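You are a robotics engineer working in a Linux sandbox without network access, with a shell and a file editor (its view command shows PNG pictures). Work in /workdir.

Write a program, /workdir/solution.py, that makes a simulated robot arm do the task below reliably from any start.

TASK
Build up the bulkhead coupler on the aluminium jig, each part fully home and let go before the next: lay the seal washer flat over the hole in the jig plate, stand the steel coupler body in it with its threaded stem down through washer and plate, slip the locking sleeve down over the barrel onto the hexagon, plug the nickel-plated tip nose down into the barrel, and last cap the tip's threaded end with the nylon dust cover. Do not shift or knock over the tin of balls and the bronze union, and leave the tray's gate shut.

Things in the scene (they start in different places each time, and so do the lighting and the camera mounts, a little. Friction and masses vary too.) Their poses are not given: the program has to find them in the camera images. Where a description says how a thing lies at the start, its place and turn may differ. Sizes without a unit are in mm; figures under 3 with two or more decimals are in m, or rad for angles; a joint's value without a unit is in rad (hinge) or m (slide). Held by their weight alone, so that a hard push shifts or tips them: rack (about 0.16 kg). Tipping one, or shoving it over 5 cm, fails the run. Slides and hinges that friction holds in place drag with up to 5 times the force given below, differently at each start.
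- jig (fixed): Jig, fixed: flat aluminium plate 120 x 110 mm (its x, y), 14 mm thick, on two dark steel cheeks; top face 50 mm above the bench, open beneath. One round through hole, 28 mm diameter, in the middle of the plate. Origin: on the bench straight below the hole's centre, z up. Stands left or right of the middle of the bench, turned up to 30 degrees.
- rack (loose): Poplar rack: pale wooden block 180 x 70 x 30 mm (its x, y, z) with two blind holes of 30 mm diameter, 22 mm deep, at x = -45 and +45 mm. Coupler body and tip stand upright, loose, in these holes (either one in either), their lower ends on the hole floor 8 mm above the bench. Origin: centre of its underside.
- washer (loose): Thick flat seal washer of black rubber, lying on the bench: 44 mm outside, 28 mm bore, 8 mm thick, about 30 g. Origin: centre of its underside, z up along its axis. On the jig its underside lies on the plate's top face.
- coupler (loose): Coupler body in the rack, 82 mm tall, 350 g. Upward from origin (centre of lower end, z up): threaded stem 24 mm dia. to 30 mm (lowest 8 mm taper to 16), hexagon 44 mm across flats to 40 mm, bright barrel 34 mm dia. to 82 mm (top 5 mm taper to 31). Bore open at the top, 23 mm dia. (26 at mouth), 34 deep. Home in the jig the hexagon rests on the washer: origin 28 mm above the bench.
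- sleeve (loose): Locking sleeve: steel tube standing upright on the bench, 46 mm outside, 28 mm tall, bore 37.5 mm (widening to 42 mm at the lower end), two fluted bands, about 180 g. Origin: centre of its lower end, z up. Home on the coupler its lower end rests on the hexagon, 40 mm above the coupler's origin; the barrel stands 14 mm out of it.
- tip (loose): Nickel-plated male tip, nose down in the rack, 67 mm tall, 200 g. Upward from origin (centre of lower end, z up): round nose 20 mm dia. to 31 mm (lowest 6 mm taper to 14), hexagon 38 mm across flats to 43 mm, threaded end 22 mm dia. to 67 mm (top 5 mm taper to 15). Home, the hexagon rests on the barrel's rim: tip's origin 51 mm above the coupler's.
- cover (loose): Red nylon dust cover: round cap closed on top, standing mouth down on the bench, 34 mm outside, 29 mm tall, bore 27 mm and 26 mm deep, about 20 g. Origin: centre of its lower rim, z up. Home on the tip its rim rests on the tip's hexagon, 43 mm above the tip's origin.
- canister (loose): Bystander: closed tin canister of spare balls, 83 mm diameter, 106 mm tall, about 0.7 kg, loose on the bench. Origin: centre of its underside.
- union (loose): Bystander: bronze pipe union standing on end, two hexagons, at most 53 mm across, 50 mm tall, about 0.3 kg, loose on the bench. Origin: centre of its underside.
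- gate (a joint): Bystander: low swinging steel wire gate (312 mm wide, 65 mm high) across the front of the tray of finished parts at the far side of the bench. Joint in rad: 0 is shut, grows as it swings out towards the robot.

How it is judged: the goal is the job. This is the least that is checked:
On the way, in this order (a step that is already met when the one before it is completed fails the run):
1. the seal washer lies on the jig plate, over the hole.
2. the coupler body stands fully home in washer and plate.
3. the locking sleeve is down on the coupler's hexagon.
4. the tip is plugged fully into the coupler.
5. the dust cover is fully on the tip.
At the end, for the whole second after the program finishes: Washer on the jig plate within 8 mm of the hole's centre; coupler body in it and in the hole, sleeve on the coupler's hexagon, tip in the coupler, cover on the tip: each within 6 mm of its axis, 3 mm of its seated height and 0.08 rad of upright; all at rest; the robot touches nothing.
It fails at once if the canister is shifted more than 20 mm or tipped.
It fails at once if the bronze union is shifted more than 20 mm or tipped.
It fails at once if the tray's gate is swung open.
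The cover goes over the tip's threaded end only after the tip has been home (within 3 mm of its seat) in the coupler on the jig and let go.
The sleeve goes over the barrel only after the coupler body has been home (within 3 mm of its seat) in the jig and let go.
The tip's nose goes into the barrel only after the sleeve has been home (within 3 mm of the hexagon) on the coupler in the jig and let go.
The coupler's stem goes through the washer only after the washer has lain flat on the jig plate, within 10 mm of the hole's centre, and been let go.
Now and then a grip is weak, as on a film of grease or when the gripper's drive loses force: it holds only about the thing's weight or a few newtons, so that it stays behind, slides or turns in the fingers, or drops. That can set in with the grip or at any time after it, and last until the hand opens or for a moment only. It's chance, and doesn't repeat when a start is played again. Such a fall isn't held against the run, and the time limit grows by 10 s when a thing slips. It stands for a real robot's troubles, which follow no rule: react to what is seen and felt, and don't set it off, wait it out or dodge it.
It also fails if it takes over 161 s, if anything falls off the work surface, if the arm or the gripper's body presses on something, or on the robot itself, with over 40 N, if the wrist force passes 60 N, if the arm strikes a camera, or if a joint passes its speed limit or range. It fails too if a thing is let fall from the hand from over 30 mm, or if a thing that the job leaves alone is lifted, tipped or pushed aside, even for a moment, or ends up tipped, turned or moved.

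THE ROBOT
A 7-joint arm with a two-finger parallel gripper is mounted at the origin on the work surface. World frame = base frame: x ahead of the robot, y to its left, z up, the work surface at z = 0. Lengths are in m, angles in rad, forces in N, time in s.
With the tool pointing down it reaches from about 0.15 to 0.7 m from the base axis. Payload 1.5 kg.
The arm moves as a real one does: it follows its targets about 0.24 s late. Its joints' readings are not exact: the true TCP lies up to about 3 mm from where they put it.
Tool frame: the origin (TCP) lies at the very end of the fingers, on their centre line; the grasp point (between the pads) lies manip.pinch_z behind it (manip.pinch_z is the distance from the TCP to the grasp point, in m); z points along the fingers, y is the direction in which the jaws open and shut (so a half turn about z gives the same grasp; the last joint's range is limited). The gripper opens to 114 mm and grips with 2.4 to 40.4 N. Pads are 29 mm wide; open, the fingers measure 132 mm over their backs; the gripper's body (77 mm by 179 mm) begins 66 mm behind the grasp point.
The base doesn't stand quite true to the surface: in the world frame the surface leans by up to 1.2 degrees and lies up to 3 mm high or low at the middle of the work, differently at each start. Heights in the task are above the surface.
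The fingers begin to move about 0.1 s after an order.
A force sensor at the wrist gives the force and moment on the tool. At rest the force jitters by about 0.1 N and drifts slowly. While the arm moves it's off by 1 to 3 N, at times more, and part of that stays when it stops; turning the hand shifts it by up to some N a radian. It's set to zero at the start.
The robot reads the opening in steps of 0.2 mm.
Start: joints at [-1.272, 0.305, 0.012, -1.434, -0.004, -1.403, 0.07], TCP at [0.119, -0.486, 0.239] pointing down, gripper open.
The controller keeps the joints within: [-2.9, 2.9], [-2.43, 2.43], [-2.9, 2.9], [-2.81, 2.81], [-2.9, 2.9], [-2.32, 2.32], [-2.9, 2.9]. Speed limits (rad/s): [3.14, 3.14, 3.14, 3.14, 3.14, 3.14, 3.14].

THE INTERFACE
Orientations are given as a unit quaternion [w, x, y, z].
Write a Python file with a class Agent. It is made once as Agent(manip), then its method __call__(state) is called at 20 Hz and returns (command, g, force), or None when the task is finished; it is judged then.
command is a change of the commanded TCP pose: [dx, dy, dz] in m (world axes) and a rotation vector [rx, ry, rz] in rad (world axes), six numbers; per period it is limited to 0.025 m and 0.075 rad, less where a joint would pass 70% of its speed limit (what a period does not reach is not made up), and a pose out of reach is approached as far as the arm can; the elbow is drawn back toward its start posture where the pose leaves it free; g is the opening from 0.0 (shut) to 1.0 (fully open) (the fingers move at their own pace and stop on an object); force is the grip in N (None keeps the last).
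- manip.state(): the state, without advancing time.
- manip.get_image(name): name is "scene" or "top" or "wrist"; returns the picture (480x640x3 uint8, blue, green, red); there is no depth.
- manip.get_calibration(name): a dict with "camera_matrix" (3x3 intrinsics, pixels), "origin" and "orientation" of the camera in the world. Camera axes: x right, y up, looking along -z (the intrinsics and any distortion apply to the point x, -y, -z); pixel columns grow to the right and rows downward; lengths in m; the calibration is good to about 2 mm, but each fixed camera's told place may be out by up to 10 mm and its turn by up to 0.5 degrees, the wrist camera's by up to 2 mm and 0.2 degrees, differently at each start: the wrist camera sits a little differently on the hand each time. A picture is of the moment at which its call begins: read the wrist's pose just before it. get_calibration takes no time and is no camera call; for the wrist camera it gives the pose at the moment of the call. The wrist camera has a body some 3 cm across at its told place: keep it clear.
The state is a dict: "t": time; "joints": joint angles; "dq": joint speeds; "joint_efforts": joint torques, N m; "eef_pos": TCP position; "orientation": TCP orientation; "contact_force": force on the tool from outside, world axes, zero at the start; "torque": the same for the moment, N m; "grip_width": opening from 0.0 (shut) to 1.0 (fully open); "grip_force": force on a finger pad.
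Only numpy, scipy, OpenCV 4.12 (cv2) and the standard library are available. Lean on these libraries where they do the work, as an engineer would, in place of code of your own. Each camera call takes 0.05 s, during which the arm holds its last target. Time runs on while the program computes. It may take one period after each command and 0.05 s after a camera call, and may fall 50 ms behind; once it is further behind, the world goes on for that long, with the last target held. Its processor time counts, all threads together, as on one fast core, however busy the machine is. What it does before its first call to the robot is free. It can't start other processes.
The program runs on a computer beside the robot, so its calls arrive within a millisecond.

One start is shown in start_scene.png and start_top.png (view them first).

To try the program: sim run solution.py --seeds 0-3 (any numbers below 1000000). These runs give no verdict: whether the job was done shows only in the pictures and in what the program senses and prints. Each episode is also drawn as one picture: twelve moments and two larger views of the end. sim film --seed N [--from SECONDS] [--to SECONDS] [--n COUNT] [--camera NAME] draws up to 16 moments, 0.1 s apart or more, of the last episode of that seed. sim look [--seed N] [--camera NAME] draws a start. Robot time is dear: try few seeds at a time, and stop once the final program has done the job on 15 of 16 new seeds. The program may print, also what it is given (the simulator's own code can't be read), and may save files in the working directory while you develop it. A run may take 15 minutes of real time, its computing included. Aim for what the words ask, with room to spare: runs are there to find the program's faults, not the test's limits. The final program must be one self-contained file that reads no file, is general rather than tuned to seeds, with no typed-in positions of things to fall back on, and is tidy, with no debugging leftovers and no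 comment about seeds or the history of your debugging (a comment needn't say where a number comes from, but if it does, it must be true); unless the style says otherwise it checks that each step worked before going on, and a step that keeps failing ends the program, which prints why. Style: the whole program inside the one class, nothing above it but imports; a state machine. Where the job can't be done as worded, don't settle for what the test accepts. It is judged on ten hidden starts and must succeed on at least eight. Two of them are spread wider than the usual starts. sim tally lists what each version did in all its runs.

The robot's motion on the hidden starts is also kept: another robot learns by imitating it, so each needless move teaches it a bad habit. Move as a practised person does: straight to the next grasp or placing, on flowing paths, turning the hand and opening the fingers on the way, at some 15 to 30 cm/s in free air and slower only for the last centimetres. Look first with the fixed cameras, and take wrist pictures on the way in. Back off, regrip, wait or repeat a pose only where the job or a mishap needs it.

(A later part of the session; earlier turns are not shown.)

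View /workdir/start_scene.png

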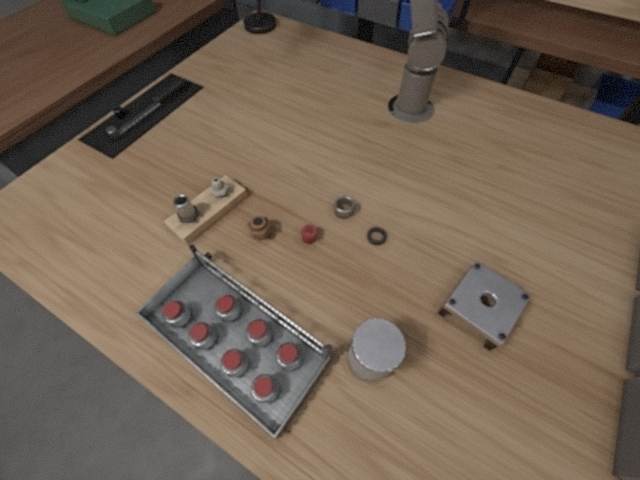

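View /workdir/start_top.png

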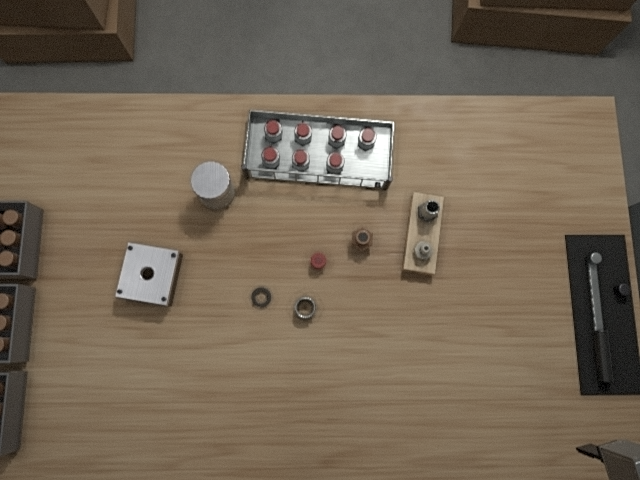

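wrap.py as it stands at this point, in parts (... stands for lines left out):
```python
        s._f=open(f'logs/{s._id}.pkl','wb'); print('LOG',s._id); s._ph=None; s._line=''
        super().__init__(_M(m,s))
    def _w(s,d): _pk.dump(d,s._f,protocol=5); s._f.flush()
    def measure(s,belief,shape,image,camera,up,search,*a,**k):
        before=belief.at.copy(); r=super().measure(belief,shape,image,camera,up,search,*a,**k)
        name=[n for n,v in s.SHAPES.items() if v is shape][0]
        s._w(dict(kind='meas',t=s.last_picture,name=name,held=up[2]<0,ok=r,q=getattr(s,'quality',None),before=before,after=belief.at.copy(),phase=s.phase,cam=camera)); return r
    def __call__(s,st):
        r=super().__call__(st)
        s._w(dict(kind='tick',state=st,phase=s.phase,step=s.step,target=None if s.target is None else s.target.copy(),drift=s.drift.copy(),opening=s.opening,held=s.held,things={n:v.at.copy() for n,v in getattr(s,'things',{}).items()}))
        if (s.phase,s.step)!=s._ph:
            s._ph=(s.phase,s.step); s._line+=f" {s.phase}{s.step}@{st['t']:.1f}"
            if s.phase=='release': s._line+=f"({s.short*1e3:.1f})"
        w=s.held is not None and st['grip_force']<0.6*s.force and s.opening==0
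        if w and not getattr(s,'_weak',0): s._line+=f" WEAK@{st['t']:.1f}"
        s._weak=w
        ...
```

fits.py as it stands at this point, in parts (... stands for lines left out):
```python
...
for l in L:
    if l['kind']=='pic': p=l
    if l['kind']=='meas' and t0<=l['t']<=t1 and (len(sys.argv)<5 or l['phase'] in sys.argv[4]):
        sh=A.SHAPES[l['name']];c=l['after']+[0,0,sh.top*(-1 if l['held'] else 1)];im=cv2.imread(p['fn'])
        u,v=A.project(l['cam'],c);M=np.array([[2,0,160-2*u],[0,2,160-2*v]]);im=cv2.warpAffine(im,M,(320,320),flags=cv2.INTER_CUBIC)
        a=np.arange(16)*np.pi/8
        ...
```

```bash
cd /workdir; cp solution.py v1.py; python3 - <<'E'
old=open('v1.py').read()
def part(a,b): i=old.index(a); return old[i:old.index(b,i)]
head='''from types import SimpleNamespace as Record

import cv2
import numpy as np
from scipy.spatial.transform import Rotation


class Agent:
    """Builds the bulkhead coupler on the jig.

    A state machine: each state is a generator that yields once per control period and
    returns the name of the next state.

        survey, then for each part:  reach > grip > carry > insert > release,  then withdraw
        after a mishap:              regrip, find_hole, unjam, search, lay_clear, turn_up

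    Lengths are in m. A hand pose is [x, y, z, yaw, pitch], pointing down at pitch 0. A part's
    tilt is the angle by which its top is tipped towards its heading.
    """

    PERIOD = 0.05
    ORDER = ("washer", "coupler", "sleeve", "tip", "cover")
    # top: height of the top face; rims: radii of the circles seen on it; radius: widest point;
    # width: diameter where it is gripped; grip: height of the fingertips on the part;
    # rest, seat: height of its origin above the bench at the start and at home;
    # engage: travel from first touch to home; force: grip in N;
    # outline: (height, radius) in mm, as seen when it lies on its side;
    # lying: height of its origin and its tilt then; underside: rims seen when it is upside down.
    SHAPES = {
        "washer": Record(top=0.008, rims=(0.0141, 0.02195), radius=0.022, width=0.044, grip=0.0025,
                         rest=0.0, seat=0.050, engage=0.0, force=20, outline=None, underside=None),
        "coupler": Record(top=0.082, rims=(0.01274, 0.0155), radius=0.026, width=0.034, grip=0.048,
                          rest=0.008, seat=0.028, engage=0.030, force=38, lying=(0.0274, 1.705), underside=None,
                          outline=((0, 8), (8, 12), (30, 12), (30, 25), (40, 25), (40, 17), (77, 17), (82, 15.5))),
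        "sleeve": Record(top=0.028, rims=(0.01875, 0.0229), radius=0.023, width=0.046, grip=0.005,
                         rest=0.0, seat=0.068, engage=0.042, force=35, lying=(0.023, np.pi / 2),
                         underside=(0.021, 0.023), outline=((0, 23), (28, 23))),
        "tip": Record(top=0.067, rims=(0.00497,), radius=0.022, width=0.022, grip=0.046,
                      rest=0.008, seat=0.079, engage=0.031, force=38, lying=(0.019, np.pi / 2), underside=None,
                      outline=((0, 7), (6, 10), (31, 10), (31, 22), (43, 22), (43, 11), (62, 11), (67, 7.5))),
        "cover": Record(top=0.029, rims=(0.009, 0.0166), radius=0.017, width=0.034, grip=0.007,
                        rest=0.0, seat=0.122, engage=0.024, force=20, lying=(0.017, np.pi / 2),
                        underside=(0.0135, 0.017), outline=((0, 17), (29, 17))),
        "jig": Record(top=0.050, rims=(0.0145,), rest=0.0),
    }
    START = np.array([0.119, -0.486, 0.239])    # the controller's first target
    STROKE = 0.114
    FINGER_GAP = 0.026      # total play between open fingers and part
    SPEED, ACCEL, TURN_RATE = 0.28, 0.6, 1.2
    MARGIN = 0.018          # air kept between the hand or its load and other things
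    MAX_MISHAPS = 8         # for one part
    JAM_OFFSETS = ((0, 0), (0.005, 0), (-0.005, 0), (0, 0.005), (0, -0.005), (0.01, 0), (-0.01, 0))
    CELL, MAP_CORNER, MAP_SIZE = 0.002, (0.14, -0.54), (420, 540)    # grid of the overhead map
    VIVID = np.eye(3) + 2.5 * (np.eye(3) - 1 / 3)    # colour mix that stresses hue over brightness
    UP = np.array([0.0, 0.0, 1.0])

    def __init__(self, manip):
        cv2.setNumThreads(1)
        self.manip = manip
        self.state = None
        self.phase, self.routine = "survey", None
        self.step = 0                   # index into ORDER
        self.mishaps = dict.fromkeys(self.ORDER, 0)
        self.unchecked = None           # part that was let go and is still to be seen home
        self.opening, self.force = self.STROKE, 20.0
        self.target = self.sent = None
        self.history = []               # (time, position) of the latest commands
        self.drift = np.zeros(3)        # lasting difference between command and reading
        self.touching = False
        self.leave_height = 0.0         # the next path goes straight up to here first
        self.load = None                # the part in the fingers, see take_hold
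        self.mount_error = np.zeros(3)
        self.last_picture = -1.0
        self.bench_points = []

    def __call__(self, state):
        self.state = state
        while self.phase != "finished":
            if self.routine is None:
                self.routine = getattr(self, self.phase)()
            try:
                next(self.routine)
                return self.command(), self.opening / self.STROKE, self.force
            except StopIteration as end:
                self.phase, self.routine = end.value, None
        return None

'''
props=part("    @property\n    def name","    # ------------------------------------------------------------------ states")
states='''    # ------------------------------------------------------------------ states of the job

    def survey(self):
        """Find everything from above."""
        missing = self.map_bench()
        if missing:
            return self.give_up("cannot find the " + ", ".join(missing))
        self.calibrate_mount()
        yield
        axes = self.rotation(self.state["orientation"])
        self.target = np.r_[self.tcp, np.arctan2(axes[1, 0], axes[0, 0]), 0.0]
        start = self.START if np.linalg.norm(self.tcp - self.START) < 0.01 else self.tcp
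        self.sent = (start, Rotation.from_matrix(axes))
        self.history = [(-np.inf, start)]
        # At the jig the hand is turned so that the camera leads the washer in and sees the hole.
        course = self.bearing(self.things["jig"].at - self.things["washer"].at)
        self.jig_yaw = np.clip(0.0, course - 1.1, course + 1.1)
        return "reach"

    def reach(self):
        """Go to the next part, checking the last one on the way out and sighting this one on the way in."""
        name, shape, part = self.name, self.shape, self.things[self.name]
        yaw, opening = self.choose_grasp(part.at + shape.grip * self.UP)
        goal = lambda: np.r_[part.at + shape.grip * self.UP, yaw, 0.0]
        above = shape.top - shape.grip + 0.008
        waited = 0
        pace = lambda left: 1.0 if part.views else np.clip((left - above) / 0.02, 0, 1)
        for left in self.follow(self.plan(goal(), above + 0.03, opening, 0.02), goal, pace=pace):
            if self.unchecked:
                self.sight_stack()
                if self.tcp[2] > self.leave_height - 0.005 and not self.check_stack():
                    self.step -= 1
                    return self.mishap("is not home", "search")
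            else:
                self.opening = opening
                if left < 0.2 and self.tcp[2] > part.at[2] + shape.top and self.picture_due(0.2):
                    self.sight(name)
                waited += not part.views and left < above + 0.01
                if waited > 15:
                    return self.mishap("is not where it was", "search")
            if self.bumped():
                return self.mishap("cannot be reached freely", "search")
            yield
        if not self.mishaps[name]:
            self.note_bench(name)
        return "grip"

    def grip(self):
        """Close the fingers on the standing part."""
        part = self.things[self.name]
        yield from self.settle(0.003)
        if not (yield from self.take_hold(part.at, 0.0, self.jig_yaw)):
            return self.mishap("is not in the fingers", "search")
        self.sight_load()
        self.leave_height = self.tcp[2] + (0.034 if self.shape.rest else 0.012)
        error = self.seat_error(part.at)
        engaged = np.linalg.norm(error[:2]) < 0.005 and error[2] < 0.5 * self.shape.engage
        return "insert" if engaged and self.step else "carry"

    def carry(self):
        """Lift the part and bring it over its seat, watching and feeling the grip."""
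        shape, jig, load = self.shape, self.things["jig"], self.load
        goal = lambda: self.seat_pose() + np.r_[0, 0, shape.engage + 0.004, 0, 0]
        drop = 0.02 if jig.views and not load.pitch else 0.045
        for left in self.follow(self.plan(goal(), drop, self.gap, 0.03), goal, lead=np.inf):
            weak = self.state["grip_force"] < 0.5 * shape.force or load.first[2] - load.offset[2] > 0.004
            if weak and not load.pitch and np.linalg.norm(self.load_origin() - self.things[self.name].at) < 0.01:
                return self.mishap("slipped at the lift", "regrip")
            if self.dropped():
                return self.mishap("slipped out of the fingers", "search")
            if self.picture_due(0.15 if self.step == 0 else 0.25):
                view = self.wrist_view()
                self.sight_load(view)
                if self.step == 0:
                    self.sight("jig", view)
            if left < 0.025 and not jig.views:
                return "find_hole"
            yield
        return "insert"

    def insert(self):
        """Lower the part until it is felt to stop, and check how deep it went."""
        shape, jig = self.shape, self.things["jig"]
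        yield from self.lower(self.seat_pose()[2], shape.engage)
        if self.dropped():
            origin = np.r_[self.load_origin()[:2], jig.at[2] + shape.seat]
        else:
            if self.name != "sleeve":    # the barrel hides the rim of a seated sleeve
                self.sight_load()
            origin = self.load_origin()
        self.short = short = self.seat_error(origin)[2]
        if shape.engage and short > 0.6 * shape.engage:
            return "unjam"
        if self.step < 2 and abs(short) < 0.005:
            jig.at[2] += 0.6 * short
        self.things[self.name] = self.belief(origin, 0.002, 0.001)
        return "release"

    def release(self):
        """Let go; the part is checked while the hand rises."""
        tilted = bool(self.load.pitch)
        yield from self.let_go()
        self.leave_height = self.things[self.name].at[2] + self.shape.top + 0.012 + 0.012 * tilted
        self.unchecked = self.name
        if self.name == "sleeve":
            self.leave_height += 0.014
            self.things["coupler"] = self.belief(self.things["coupler"].at, 0.002, 0.0005)
        if self.step == len(self.ORDER) - 1:
            return "withdraw"
        self.step += 1
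        return "reach"

    def withdraw(self):
        """Rise clear of the finished coupler and check the cover."""
        for _ in self.move(np.r_[self.target[:2], self.leave_height + 0.03, self.target[3:]]):
            self.sight_stack()
            yield
        yield from self.settle(0.005)
        if not self.check_stack():
            return self.mishap("is not home", "search")
        print("all five parts are home")
        return "finished"

    # ------------------------------------------------------------------ states after a mishap

    def mishap(self, what, remedy):
        """Report a mishap with the present part; returns the next state."""
        self.mishaps[self.name] += 1
        if self.mishaps[self.name] > self.MAX_MISHAPS:
            return self.give_up(f"the {self.name} {what}, after {self.MAX_MISHAPS} earlier mishaps with it")
        print(f"{self.state['t']:.1f} s: the {self.name} {what}")
        return remedy

    @staticmethod
    def give_up(reason):
        print("stopped:", reason)
        return "finished"

    def regrip(self):
        """The grip gave way as the lift began: open, see where the part stands and take it again."""
        self.target = np.r_[self.load.taken_at[:2], self.tcp[2], self.load.taken_at[3:]]
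        yield from self.let_go()
        part = yield from self.sight_again()
        if not part.views or np.linalg.norm(part.at[:2] - self.tcp[:2]) > 0.011:
            return "search"
        yield from self.move(np.r_[part.at + self.shape.grip * self.UP, self.target[3:]])
        return "grip"

    def find_hole(self):
        """The hole stayed hidden on the way in: draw back until the camera sees it."""
        jig = self.things["jig"]
        yield from self.move(np.r_[jig.at - 0.06 * self.level(self.jig_yaw) + 0.11 * self.UP, self.jig_yaw, 0.0])
        for _ in range(6):
            self.sight("jig")
            yield
        return "carry" if jig.views else self.give_up("the wrist camera cannot find the jig's hole")

    def unjam(self):
        """The part stands on the rim: lift it off and try a little to one side."""
        if self.load.jams == len(self.JAM_OFFSETS):
            return self.give_up(f"the {self.name} will not go in")
        print(f"{self.state['t']:.1f} s: the {self.name} stands on the rim")
        goal = self.seat_pose()
        goal[:3] += Rotation.from_euler("z", goal[3]).apply([*self.JAM_OFFSETS[self.load.jams], 0])
        goal[2] = self.tcp[2] + 0.009
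        self.load.jams += 1
        yield from self.move(np.r_[self.target[:2], goal[2:]])
        yield from self.move(goal)
        yield from self.settle(0.002)
        return "insert"

    def search(self):
        """Look for the part with the wrist camera, first where it was lost and then round about."""
        name, shape = self.name, self.shape
        lost_at, self.unchecked = self.tcp.copy(), None
        self.target[2] = max(self.target[2], self.tcp[2])
        was_lifting = self.load and not self.load.pitch and np.linalg.norm(self.load.taken_at[:2] - lost_at[:2]) < 0.04
        yield from self.let_go()
        if was_lifting and (yield from self.sight_again()).views > 1:
            self.leave_height = self.things[name].at[2] + shape.top + 0.012
            return "reach"
        self.leave_height = self.tcp[2] + 0.04
        for offset in ((0, 0), (0, 0.2), (0.17, 0), (0, -0.2), (-0.17, 0)):
            spot = lost_at + [*offset, 0]
            found = yield from self.look_down(spot, 0.21, 0.16)
            if found:
                found = yield from self.look_down(found.middle, max(0.15, found.middle[2] + 0.08), 0.04)
            if found:
                self.things[name] = self.belief(found.at, 0.004, 0.003)
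                self.fallen = found
                return "lay_clear" if found.tilt else "reach"
        return self.give_up(f"cannot find the {name}")

    def lay_clear(self):
        """Pick the fallen part up from above and lay it where, and the way, a tilted hand can take it."""
        shape, part = self.shape, self.fallen
        pinch = self.fallen_pinch(part)
        radial = self.bearing(pinch)
        if part.tilt == np.pi:
            part.heading = self.choose_grasp(pinch)[0]
        twist = (part.heading - radial + np.pi) % (2 * np.pi) - np.pi
        grasp = self.pinch_pose(pinch, radial + np.clip(twist, -2.75, 2.75), 0.0)
        self.opening = shape.width + self.FINGER_GAP
        for _ in self.follow(self.plan(grasp, 0.06, self.opening, 0.02), lambda: grasp):
            if self.bumped():
                return self.mishap("cannot be reached freely", "search")
            yield
        yield from self.settle(0.003)
        if not (yield from self.take_hold(part.at, part.tilt)):
            return self.mishap("is not in the fingers", "search")
        self.leave_height = self.tcp[2] + 0.02
        spot, part.heading = self.clear_spot(pinch, grasp[3])
        if not (yield from self.set_down(spot, part)):
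            return self.mishap("slipped out of the fingers", "search")
        return "turn_up"

    def turn_up(self):
        """Take the part with the hand tilted over it and swing the hand over: a quarter turn."""
        shape, part = self.shape, self.fallen
        turn = np.pi / 2 if part.tilt == np.pi else part.tilt
        pinch = self.fallen_pinch(part)
        pinch[2] = max(pinch[2], self.bench_height(pinch) + 0.0225)
        grasp = self.pinch_pose(pinch, part.heading, turn / 2)
        yield from self.swing(grasp)
        yield from self.settle(0.002)
        if not (yield from self.take_hold(part.at, part.tilt)):
            return self.mishap("is not in the fingers", "search")
        self.leave_height = self.tcp[2] + 0.03
        if shape.rest:    # cannot stand on the bench: it goes home straight from this grip
            self.load.yaw = self.tilted_yaw(part.heading)
            if not self.sight_load():
                return self.mishap("does not lie as it seemed to", "search")
            self.things[self.name].at = part.at
            yield from self.move(self.target + np.r_[0, 0, 0.05, 0, 0])
            return "carry"
        part.tilt -= turn
        if not (yield from self.set_down(pinch, part)):
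            return self.mishap("slipped out of the fingers", "search")
        return "turn_up" if part.tilt else "search"

    # ------------------------------------------------------------------ the stack and the bench

    def seat_error(self, origin, name=None):
        return origin - self.things["jig"].at - self.SHAPES[name or self.name].seat * self.UP

    def seat_pose(self):
        """Hand pose that puts the load home."""
        base = self.things[("jig", "jig", "coupler", "coupler", "tip")[self.step]].at
        origin = np.r_[base[:2], self.things["jig"].at[2] + self.shape.seat]
        return self.load_pose(origin, self.load.yaw, 0.0)

    def sight_stack(self):
        """Look at the part just placed; a seated sleeve shows by the barrel standing out of it."""
        if self.picture_due(0.15):
            self.sight("coupler" if self.unchecked == "sleeve" else self.unchecked)

    def check_stack(self):
        """Whether the part just placed was felt and seen to be home."""
        name, self.unchecked = self.unchecked, None
        error = self.seat_error(self.things[name].at, name)
        seen = self.things["coupler" if name == "sleeve" else name].views > 0
        across, height = (0.004, 0.004) if name == "washer" else (0.008, 0.006)
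        return seen and np.linalg.norm(error[:2]) < across and abs(error[2]) < height

    def bench_height(self, point):
        """Height of the bench, from a plane through the places measured so far."""
        jig = self.things["jig"]
        points = np.reshape(self.bench_points + [jig.at] * bool(jig.views), (-1, 3))
        rows = np.vstack([np.c_[points[:, :2] - [0.5, 0], np.ones(len(points))] / 0.0015,
                          np.diag([1 / 0.012, 1 / 0.012, 1 / 0.004])])
        plane = np.linalg.lstsq(rows, np.r_[points[:, 2] / 0.0015, 0, 0, 0], rcond=None)[0]
        return plane @ [point[0] - 0.5, point[1], 1]

    def note_bench(self, name):
        """Pass what the wrist camera found at a part on to the things seen only from above."""
        part = self.things[name]
        self.bench_points.append(part.at - self.shape.rest * self.UP)
        shift = (part.at - part.prior)[:2] * (self.step == 0)
        self.fixtures[:, :2] += shift
        self.rack += shift
        for other, thing in self.things.items():
            if not thing.views:
                height = self.bench_height(thing.at) + self.SHAPES[other].rest
                self.things[other] = self.belief(np.r_[thing.at[:2] + shift, height], 0.02, 0.003)

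    # ------------------------------------------------------------------ the hand and its load

    def take_hold(self, origin, tilt, yaw=None):
        """Close the fingers; returns whether they stopped on something of the part's width.

        The load keeps: pitch, at which the hand holds it upright; offset, of its origin from the TCP
        at that pitch and yaw 0 (first: as gripped); yaw, with which it is to go onto the jig.
        """
        self.opening, self.force = 0.0, self.shape.force
        start, before = self.state["t"], np.inf
        while self.state["t"] < start + 0.3 or before - self.gap > 0.001:
            before = self.gap
            yield
        self.load = Record(pitch=self.target[4] - tilt, yaw=yaw, gap=self.gap, taken_at=self.target.copy(),
                           first=None, jams=0)
        self.load.offset = (origin - self.tcp) @ self.load_axes(self.state) * [1, 0, 1]
        return abs(self.gap - self.shape.width) < 0.004

    def let_go(self, play=FINGER_GAP):
        self.opening = self.shape.width + play
        while self.gap < self.opening - 0.6 * play:
            yield
        self.load, self.touching = None, False

    def dropped(self):
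        return self.gap < self.load.gap - 0.009

    def bumped(self):
        return np.linalg.norm(self.state["contact_force"]) > 15

    def load_axes(self, state):
        """The load's axes in the world."""
        return self.rotation(state["orientation"]) @ self.orientation(0.0, self.load.pitch).as_matrix().T

    def load_origin(self):
        return self.tcp + self.load_axes(self.state) @ self.load.offset

    def load_pose(self, origin, heading, tilt):
        """Hand pose that gives the load this origin, heading and tilt."""
        offset = Rotation.from_euler("yz", [tilt, heading]).apply(self.load.offset)
        return np.r_[origin - offset, heading, self.load.pitch + tilt]

    def pinch_pose(self, point, yaw, pitch):
        """Hand pose with the grasp point at the given point."""
        return np.r_[point + self.orientation(yaw, pitch).apply([0, 0, self.manip.pinch_z]), yaw, pitch]

    def fallen_pinch(self, part):
        """The point of a fallen part's axis at which tilted fingers clear its hexagon and the bench."""
        along = self.shape.top - 0.022 if part.tilt == np.pi else self.shape.grip + 0.019
        return part.at + Rotation.from_euler("yz", [part.tilt, part.heading]).apply([0, 0, along])

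    def origin_height(self, tilt):
        """Height of the part's origin above what it rests on."""
        return {0.0: 0.0, np.pi: self.shape.top}.get(tilt, self.shape.lying[0])

    def set_down(self, spot, part):
        """Put the load on the bench with the part's heading and tilt; returns whether it stayed in the fingers."""
        origin = np.r_[spot[:2], self.bench_height(spot) + self.origin_height(part.tilt)]
        goal = self.load_pose(origin, part.heading, part.tilt)
        goal[:2] = spot[:2]
        hover = goal + np.r_[0, 0, 0.008, 0, 0]
        for _ in self.follow(self.plan(hover, 0.025, self.gap, 0.03), lambda: hover):
            if self.dropped():
                return False
            yield
        yield from self.lower(goal[2], 0.0)
        if self.dropped():
            return False
        part.at = self.load_origin()
        self.bench_points.append(part.at - self.origin_height(part.tilt) * self.UP)
        yield from self.let_go(0.016)
        return True

'''
lower=part("    def lower(","    # ------------------------------------------------------------------ motion")
motion='''    # ------------------------------------------------------------------ keeping clear

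    def obstacles(self):
        """Upright cylinders [x, y, radius, top] round everything on the bench but the present part."""
        rows = [[*self.things["jig"].at[:2], 0.08, 0.056]]
        rows += [[*point, 0.039, 0.032] for point in self.rack]
        for name in self.ORDER:
            if name != self.name:
                shape, at = self.SHAPES[name], self.things[name].at
                rows.append([*at[:2], shape.radius, at[2] + shape.top])
        return np.vstack([self.fixtures, rows])

    def clearances(self, poses, opening):
        """Sideways and vertical gaps, [pose, point, obstacle], between hand or load and obstacles."""
        back = opening / 2 + 0.011
        points = [[x, y, 0] for x in (-0.016, 0.016) for y in (-back, 0, back)]
        points += [[x, y, -0.072] for x in (-0.039, 0.039) for y in np.linspace(-0.09, 0.09, 7)]
        points += [[0, -0.09, -0.072], [0, 0.09, -0.072]]
        points += list(0.022 * self.circle(4) + [0.072, -0.025, -0.145])
        if self.load:
            rim = self.load.offset + self.shape.radius * self.circle(6)
            points += list(self.orientation(0.0, self.load.pitch).inv().apply(rim))
        axes = self.orientation(poses[:, 3], poses[:, 4]).as_matrix()
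        points = poses[:, None, :3] + np.einsum("nij,kj->nki", axes, points)
        x, y, z = np.float32(points.transpose(2, 0, 1)[..., None])
        centre_x, centre_y, radius, top = np.float32(self.obstacles().T)
        return np.sqrt((x - centre_x) ** 2 + (y - centre_y) ** 2) - radius, z - top

    def room(self, poses, opening):
        """Free space round the hand in each pose."""
        side, over = self.clearances(poses, opening)
        return np.maximum(side, 2 * over).min(axis=(1, 2))

    def choose_grasp(self, at):
        """The yaw and opening that keep the hand clear of the part's neighbours with the least turning."""
        yaws = self.bearing(at) + np.linspace(-1.75, 1.75, 51)
        poses = np.c_[np.tile(at, (len(yaws), 1)), yaws, 0 * yaws]
        for opening in self.shape.width + self.FINGER_GAP * np.array([1.0, 0.6]):
            room = self.room(poses, opening)
            best = np.argmin(abs(yaws - self.jig_yaw) + 150 * np.maximum(0.022 - room, 0))
            if room[best] > 0.008:
                break
        return yaws[best], opening

    def clear_spot(self, near, yaw):
        """A close place and a heading across the arm at which the hand can tilt both ways."""
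        spots = [r * self.level(angle) for r in np.arange(0.3, 0.56, 0.05) for angle in np.arange(-0.7, 0.71, 0.1)]
        side = np.sign(yaw - self.bearing(near)) or 1.0
        headings = np.array([self.bearing(spot) for spot in spots]) + side * np.pi / 2
        room = np.min([self.room(np.c_[spots, headings, np.full(len(spots), pitch)], 0.08)
                       for pitch in (-0.9, 0.0, 0.9)], axis=0)
        best = np.argmin(np.linalg.norm(spots - near, axis=1) + 20 * np.maximum(0.035 - room, 0))
        return spots[best], headings[best]

    def tilted_yaw(self, heading):
        """The yaw across the arm at which a tilted hand has room at the jig."""
        jig = self.things["jig"].at
        side = np.sign(heading - self.bearing(self.tcp))
        turns = np.linspace(-0.6, 0.6, 7)
        yaws = self.bearing(jig) + side * np.pi / 2 + turns
        poses = np.array([self.load_pose(jig + self.shape.seat * self.UP, yaw, 0.0) for yaw in yaws])
        side, over = self.clearances(poses, self.gap)
        room = np.maximum(side, 2 * over)[..., :len(self.fixtures)].min(axis=(1, 2))
        return yaws[np.argmin(abs(turns) + 100 * np.maximum(0.03 - room, 0))]

    # ------------------------------------------------------------------ motion

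    @staticmethod
    def rotation(quaternion):
        return Rotation.from_quat(quaternion, scalar_first=True).as_matrix()

    @staticmethod
    def orientation(yaw, pitch):
        return Rotation.from_euler("xyz", np.stack(np.broadcast_arrays(np.pi, pitch, yaw), axis=-1))

    @staticmethod
    def bearing(vector):
        return np.arctan2(vector[1], vector[0])

    @staticmethod
    def level(angle):
        """The level unit vector with this bearing."""
        return np.array([np.cos(angle), np.sin(angle), 0.0])

'''+part("    def command(","    def obstacles(").replace("self.orientation(self.target)","self.orientation(*self.target[3:])")+'''    def plan(self, goal, drop, opening, end_speed):
        """A path straight up to leave_height, in an arch over what is in the way, and straight down by drop."""
        start = self.target.copy()
        first, last = start.copy(), goal.copy()
        first[2] = max(start[2], self.leave_height)
        last[2] += drop
        u = np.linspace(0, 1, 50)
        ease = u ** 3 * (10 - 15 * u + 6 * u * u)
        path = first + ease[:, None] * (last - first)
        side, over = self.clearances(path, opening)
        need = np.maximum(np.minimum(self.MARGIN - over, 8 * (self.MARGIN - side)).max(axis=(1, 2)), 0)
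        ends = need[:6].max() * (1 - ease) + need[-6:].max() * ease
        rise = last[2] - first[2]
        bow = min(0.035, 0.2 * np.linalg.norm(last[:2] - first[:2]))
        out = max(bow, 0.55 * rise) if first[2] > start[2] or rise > 0 else 0.0
        arch = ends + 4 * u * (1 - u) ** 3 * out + 4 * u ** 3 * (1 - u) * max(bow, -0.55 * rise)
        hump = np.sin(np.pi * u)
        path[:, 2] += arch + hump * max(0.0, ((need - arch)[6:-6] / hump[6:-6]).max())
        return self.timed(np.vstack([start, path, goal]), end_speed)

'''+part("    def timed(","    def follow(")+'''    def follow(self, path, goal, lead=0.2, pace=lambda left: 1.0):
        """Run along a path whose last stretch (lead) follows goal(); yields the distance left."""
        clock, last, shift, left = 0.0, self.state["t"] - self.PERIOD, np.zeros(5), path.left[0]
        while clock < path.times[-1]:
            dt, last = min(self.state["t"] - last, 0.1), self.state["t"]
            clock += dt * pace(left)
            left = np.interp(clock, path.times, path.left)
            if left < lead:
                shift += min(1.0, 6 * dt) * (goal() - path.poses[-1] - shift)
            self.target = np.array([np.interp(clock, path.times, column) for column in path.poses.T]) + shift
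            yield left
        self.target = goal().copy()

    def move(self, goal):
        """Move in a straight line."""
        return self.follow(self.timed(np.array([self.target, goal]), 0.02), lambda: goal)

    def swing(self, goal):
        """Pitch the open hand round a part, in a low arc that keeps the finger corners off the bench."""
        path = np.linspace(self.target, goal, 20)
        path[:, 2] += 0.012 * np.sin(np.linspace(0, np.pi, 20))
        return self.follow(self.timed(path, 0.03), lambda: goal)

'''+part("    def settle(","    # ------------------------------------------------------------------ cameras")
cams=part("    # ------------------------------------------------------------------ cameras","    def fit_rims(")
cams=cams.replace('''"""A smoothed wrist picture with the camera's pose in the world and in the tool frame."""''','''"""A smoothed wrist picture with the camera's pose and the robot's state at that moment."""''')
i=cams.index("        tool = self.rotation(state[");j=cams.index("    def calibrate_mount")
cams=cams[:i]+'''        origin = origin + self.rotation(state["orientation"]) @ self.mount_error
        image = cv2.GaussianBlur(cv2.transform(np.sqrt(np.float32(image)), self.VIVID), (0, 0), 0.7)
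        return Record(image=image, camera=(matrix, axes, origin), state=state)

    @staticmethod
    def camera_from_tcp(view, frame):
        """The view's camera in a frame with the given axes and its origin at the TCP."""
        matrix, axes, origin = view.camera
        return matrix, frame.T @ axes, frame.T @ (origin - view.state["eef_pos"])

'''+cams[j:].replace("        grey = view.image.mean(axis=2)\n",'        grey = view.image.mean(axis=2)\n        camera = self.camera_from_tcp(view, self.rotation(view.state["orientation"]))\n').replace("view.tool","camera")
fit='''    def match(self, image, camera, centre, reach, cell, outlines):
        """How well edges follow each outline when it is moved about centre in its plane of constant z.

        An outline is a list of closed polygons. Returns the places tried and a score map for each outline.
        """
        inner = int(max(np.abs(polygon).max() for outline in outlines for polygon in outline) / cell) + 4
        outer = inner + int(reach / cell)
        x, y = np.mgrid[-outer:outer + 1, -outer:outer + 1] * cell
        places = centre + np.dstack([x, y, 0 * x])
        flat = self.sample(image, camera, places)
        dx, dy = cv2.Sobel(flat, -1, 0, 1), cv2.Sobel(flat, -1, 1, 0)
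        # Edge directions as doubled angles, so that light-to-dark and dark-to-light count alike.
        edges = np.dstack([(dx * dx - dy * dy).sum(axis=2), (2 * dx * dy).sum(axis=2)])
        edges /= (dx * dx + dy * dy).sum(axis=2, keepdims=True) + 9.0 * (cell / 0.0006)
        scores = []
        for outline in outlines:
            kernel = np.zeros((2 * inner + 1, 2 * inner + 1, 2), np.float32)
            for polygon in outline:
                sides = np.roll(polygon, -1, axis=0) - polygon
                lengths, twice = np.linalg.norm(sides, axis=1), 2 * np.arctan2(sides[:, 1], sides[:, 0])
                count = int(lengths.max() / cell) + 2
                points = polygon + (np.arange(count)[:, None, None] + 0.5) / count * sides
                cells = np.rint(points / cell).astype(int) + inner
                np.add.at(kernel, (cells[..., 0], cells[..., 1]),
                          -np.c_[np.cos(twice), np.sin(twice)] * (lengths / count / lengths.sum() / len(outline))[:, None])
            scores.append(cv2.matchTemplate(edges, cv2.GaussianBlur(kernel, (0, 0), 0.6), cv2.TM_CCORR))
        return places[inner:-inner, inner:-inner], np.array(scores)

    def rings(self, radii):
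        return [radius * self.circle(48)[:, :2] for radius in radii]

    def fit_rims(self, image, camera, centre, radii, search):
        """Find concentric circles near centre, in its plane of constant z.

        Returns their centre in that plane and their apparent scale, or None.
        """
        places, (score,) = self.match(image, camera, centre, search, 0.0006, [self.rings(radii)])
        centre = places.reshape(-1, 3)[score.argmax()]

'''+part("        # Refine on the edges","    def in_view(").replace("image, camera, up, search","image, camera, search").replace("* up","* self.UP")
see=part("    def in_view(","    def sight_held(").replace("if self.held is not None:","if self.load:").replace("view.world, self.UP,","view.camera,")
see+='''    def sight_again(self):
        """See whether the part still stands where it was taken from; returns the new belief."""
        part = self.things[self.name] = self.belief(self.things[self.name].at, 0.005, 0.0005)
        for _ in range(4):
            yield
            self.sight(self.name)
        return part

    def sight_load(self, view=None):
        """Track the part in the fingers: first its exact place, then any slide. Returns whether it was seen."""
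        load, view = self.load, view or self.wrist_view()
        if load.first is None:
            belief = self.belief(load.offset, 0.004, 0.002 if load.pitch else 0.001)
        else:
            belief = self.belief(load.first, 0.001, 0.01)
            belief.at = load.offset - 0.002 * self.UP
        camera = self.camera_from_tcp(view, self.load_axes(view.state))
        seen = self.measure(belief, self.shape, view.image, camera, 0.008)
        if seen:
            load.offset = belief.at
        if load.first is None:
            load.first = load.offset
        return seen

    def look_down(self, spot, height, reach):
        """Hold the camera over a spot and identify the part within reach of it."""
        spot = spot * min(1.0, 0.68 / np.linalg.norm(spot[:2]))
        yaw = np.clip(self.target[3], self.bearing(spot) - 0.8, self.bearing(spot) + 0.8)
        eye = self.orientation(yaw, 0.0).apply([0.072 - 0.25 * reach, -0.025, 0])
        goal = np.r_[(spot - eye)[:2], height, yaw, 0.0]
        for _ in self.follow(self.plan(goal, 0.0, self.STROKE, 0.1), lambda: goal):
            if self.tcp[2] > self.leave_height - 0.005:
                self.opening = self.STROKE
            yield
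        yield from self.settle(0.003)
        self.leave_height = 0.0
        return self.identify(self.wrist_view(), spot, reach)

    def identify(self, view, spot, reach):
        """The best reading of how the part lies near a spot: origin, heading, tilt and middle, or None."""
        shape, jig = self.shape, self.things["jig"].at
        bench, rack = self.bench_height(spot), self.rack.mean(axis=0)
        # Each posture: tilt, height of the outline above the origin's support, headings, outlines.
        standing = (0.0, shape.top, [0.0], [self.rings(shape.rims)])
        postures = [standing] if not shape.rest else []
        if shape.underside:
            postures.append((np.pi, shape.top, [0.0], [self.rings(shape.underside)]))
        if shape.outline:
            half = np.array(shape.outline) / 1000 - [shape.top / 2, 0]
            polygon = np.vstack([half, half[::-1] * [1, -1]])
            headings = np.radians(np.arange(0, 360 if shape.rest else 180, 10 if reach > 0.1 else 4))
            turned = Rotation.from_euler("z", headings).as_matrix()[:, :2, :2]
            postures.append((shape.lying[1], shape.lying[0] + np.cos(shape.lying[1]) * shape.top / 2,
                             headings, [[polygon @ axes.T] for axes in turned]))
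        # Each support: height, the points it lies round, how far it reaches from them, postures on it.
        supports = [(bench, [spot[:2]], 2 * reach, postures), (jig[2] + 0.05, [jig[:2]], 0.07, postures),
                    (self.bench_height(rack) + 0.03, self.rack, 0.035, postures)]
        supports += [(jig[2] + shape.seat + share * shape.engage, [jig[:2]], 0.01, [standing])
                     for share in (0, 0.3, 0.6, 0.9)]
        if shape.rest:
            supports.append((self.bench_height(rack) + shape.rest, self.rack, 0.02, [standing]))
        taken = self.fixtures[:, :3]
        best = Record(score=-1.0)
        for level, points, spread, options in supports:
            if cdist([spot[:2]], points).min() > spread + reach:
                continue
            for tilt, height, headings, outlines in options:
                cell = 0.0012 if len(headings) > 1 else 0.0008
                places, scores = self.match(view.image, view.camera, np.r_[spot[:2], level + height], reach, cell, outlines)
                places, scores = places.reshape(-1, 3), scores.reshape(len(headings), -1)
                tops = np.flatnonzero(scores.max(axis=0) > max(best.score, 0.2))
                if not len(tops):
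                    continue
                tops = tops[(cdist(places[tops, :2], points).min(axis=1) < spread) & self.in_view(places[tops])
                            & (cdist(places[tops, :2], taken[:, :2]) > taken[:, 2]).all(axis=1)]
                if len(tops):
                    turn, place = np.unravel_index(scores[:, tops].argmax(), (len(headings), len(tops)))
                    middle = np.r_[places[tops[place], :2], level + (height if len(headings) > 1 else shape.top / 2)]
                    axis = Rotation.from_euler("yz", [tilt, headings[turn]]).apply(self.UP)
                    best = Record(score=scores[turn, tops[place]], middle=middle, at=middle - axis * shape.top / 2,
                                  heading=headings[turn], tilt=tilt)
        self.reading = best
        return best if best.score > 0.4 else None

'''
top=old[old.index("    def ring("):]
top=top.replace('''rectified onto the bench."""''','''rectified onto the bench; returns the names not found."""''')
top=top.replace("ring, found, self.missing =","ring, found, missing =").replace("self.missing","missing")
i=top.index("        self.fixtures += [[*(found[\"coupler\"]");j=top.index("        self.fixtures = np.array")
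top=top[:i]+'        self.rack = found["coupler"] + np.outer(np.linspace(-0.25, 1.25, 7), found["tip"] - found["coupler"])\n'+top[j:]+"        return missing\n"
s=head+props+states+lower+motion+cams+fit+see+top
s=s.replace("from scipy.spatial.transform","from scipy.spatial.distance import cdist\nfrom scipy.spatial.transform")
open('solution.py','w').write(s)
w=open('wrap.py').read()
w=w.replace("camera,up,search,*a","camera,search,*a").replace("held=up[2]<0","held=bool(np.linalg.norm(camera[2][:2])<0.25)").replace("held=s.held,","").replace("s.held is not None","s.load is not None")
w=w.replace("    def __call__(s,st):","    def identify(s,*a):\n        r=super().identify(*a); b=s.reading; s._line+=' ['+(f'{b.score:.2f} t{b.tilt:.1f} h{b.heading:.2f} {(b.middle*1e3).round()}' if b.score>0 else 'none')+']'\n        s._w(dict(kind='ident',t=s.last_picture,spot=a[1],reach=a[2],step=s.step,fixtures=s.fixtures,rack=s.rack,things=s.things,bench=s.bench_points,best=b)); return r\n    def __call__(s,st):")
open('wrap.py','w').write(w)
for f in ('fits.py',): t=open(f).read().replace("*(-1 if l['held'] else 1)","");open(f,'w').write(t)
E
cat > tid.py <<'E'
from common import *
import solution,time
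A=solution.Agent
class M:
    pinch_z=.0115
    def get_image(s,n): return cv2.imread(s.p['fn'])
    def get_calibration(s,n): return s.p['cal']
    def state(s): return s.p['state']
def draw(a,im,b,cam):
    if b.score<0: return
    sh=a.shape;Rm=R.from_euler('yz',[b.tilt,b.heading])
    if 0<b.tilt<3:
        h=np.array(sh.outline)/1000;P=np.vstack([h,h[::-1]*[1,-1]]);P=b.at+Rm.apply(np.c_[0*P[:,0],P[:,1],P[:,0]])
    else: P=b.middle+[0,0,sh.top/2]+a.circle(16)*max(sh.rims)
    cv2.polylines(im,[a.project(cam,P).round().astype(np.int32)],1,(0,255,0))
    cv2.putText(im,f"{a.name} {b.score:.2f} t{b.tilt:.1f} z{b.middle[2]:.3f}",(5,470),0,.7,(0,255,255),2)
if __name__=='__main__':
  I=[]
  for sd in (10,11,12):
    L=load(sd);m=M();a=A(m);m.p=[l for l in L if l['kind']=='pic'][0];a.map_bench()
    for l in L:
        if l['kind']=='pic' and l['phase']=='search' and l['cam']=='wrist':
            m.p=l;a.state=l['state'];a.step=l['step'];v=a.wrist_view();spot=a.tcp+R.from_quat(a.state['orientation'],scalar_first=True).apply([.032,-.025,0])
            t=time.process_time();a.identify(v,spot,.16);print(a.name,time.process_time()-t,a.quality if hasattr(a,'quality') else '')
            im=cv2.imread(l['fn']);draw(a,im,a.reading,v.camera);I.append(im)
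  cv2.imwrite('m.png',grid(I,3))
E
python3 tid.py
```

View /workdir/m.png

```text
coupler 0.4972049300000001 
sleeve 0.5854892789999999 
tip 0.46430149 
cover 0.2573844799999998 
coupler 0.21372773 
sleeve 0.27791641999999994 
tip 0.20503075999999965 
cover 0.23767333999999973 
coupler 0.42694924999999984 
sleeve 0.5579728199999998 
tip 0.44689628899999967 
cover 0.4917387600000005
```

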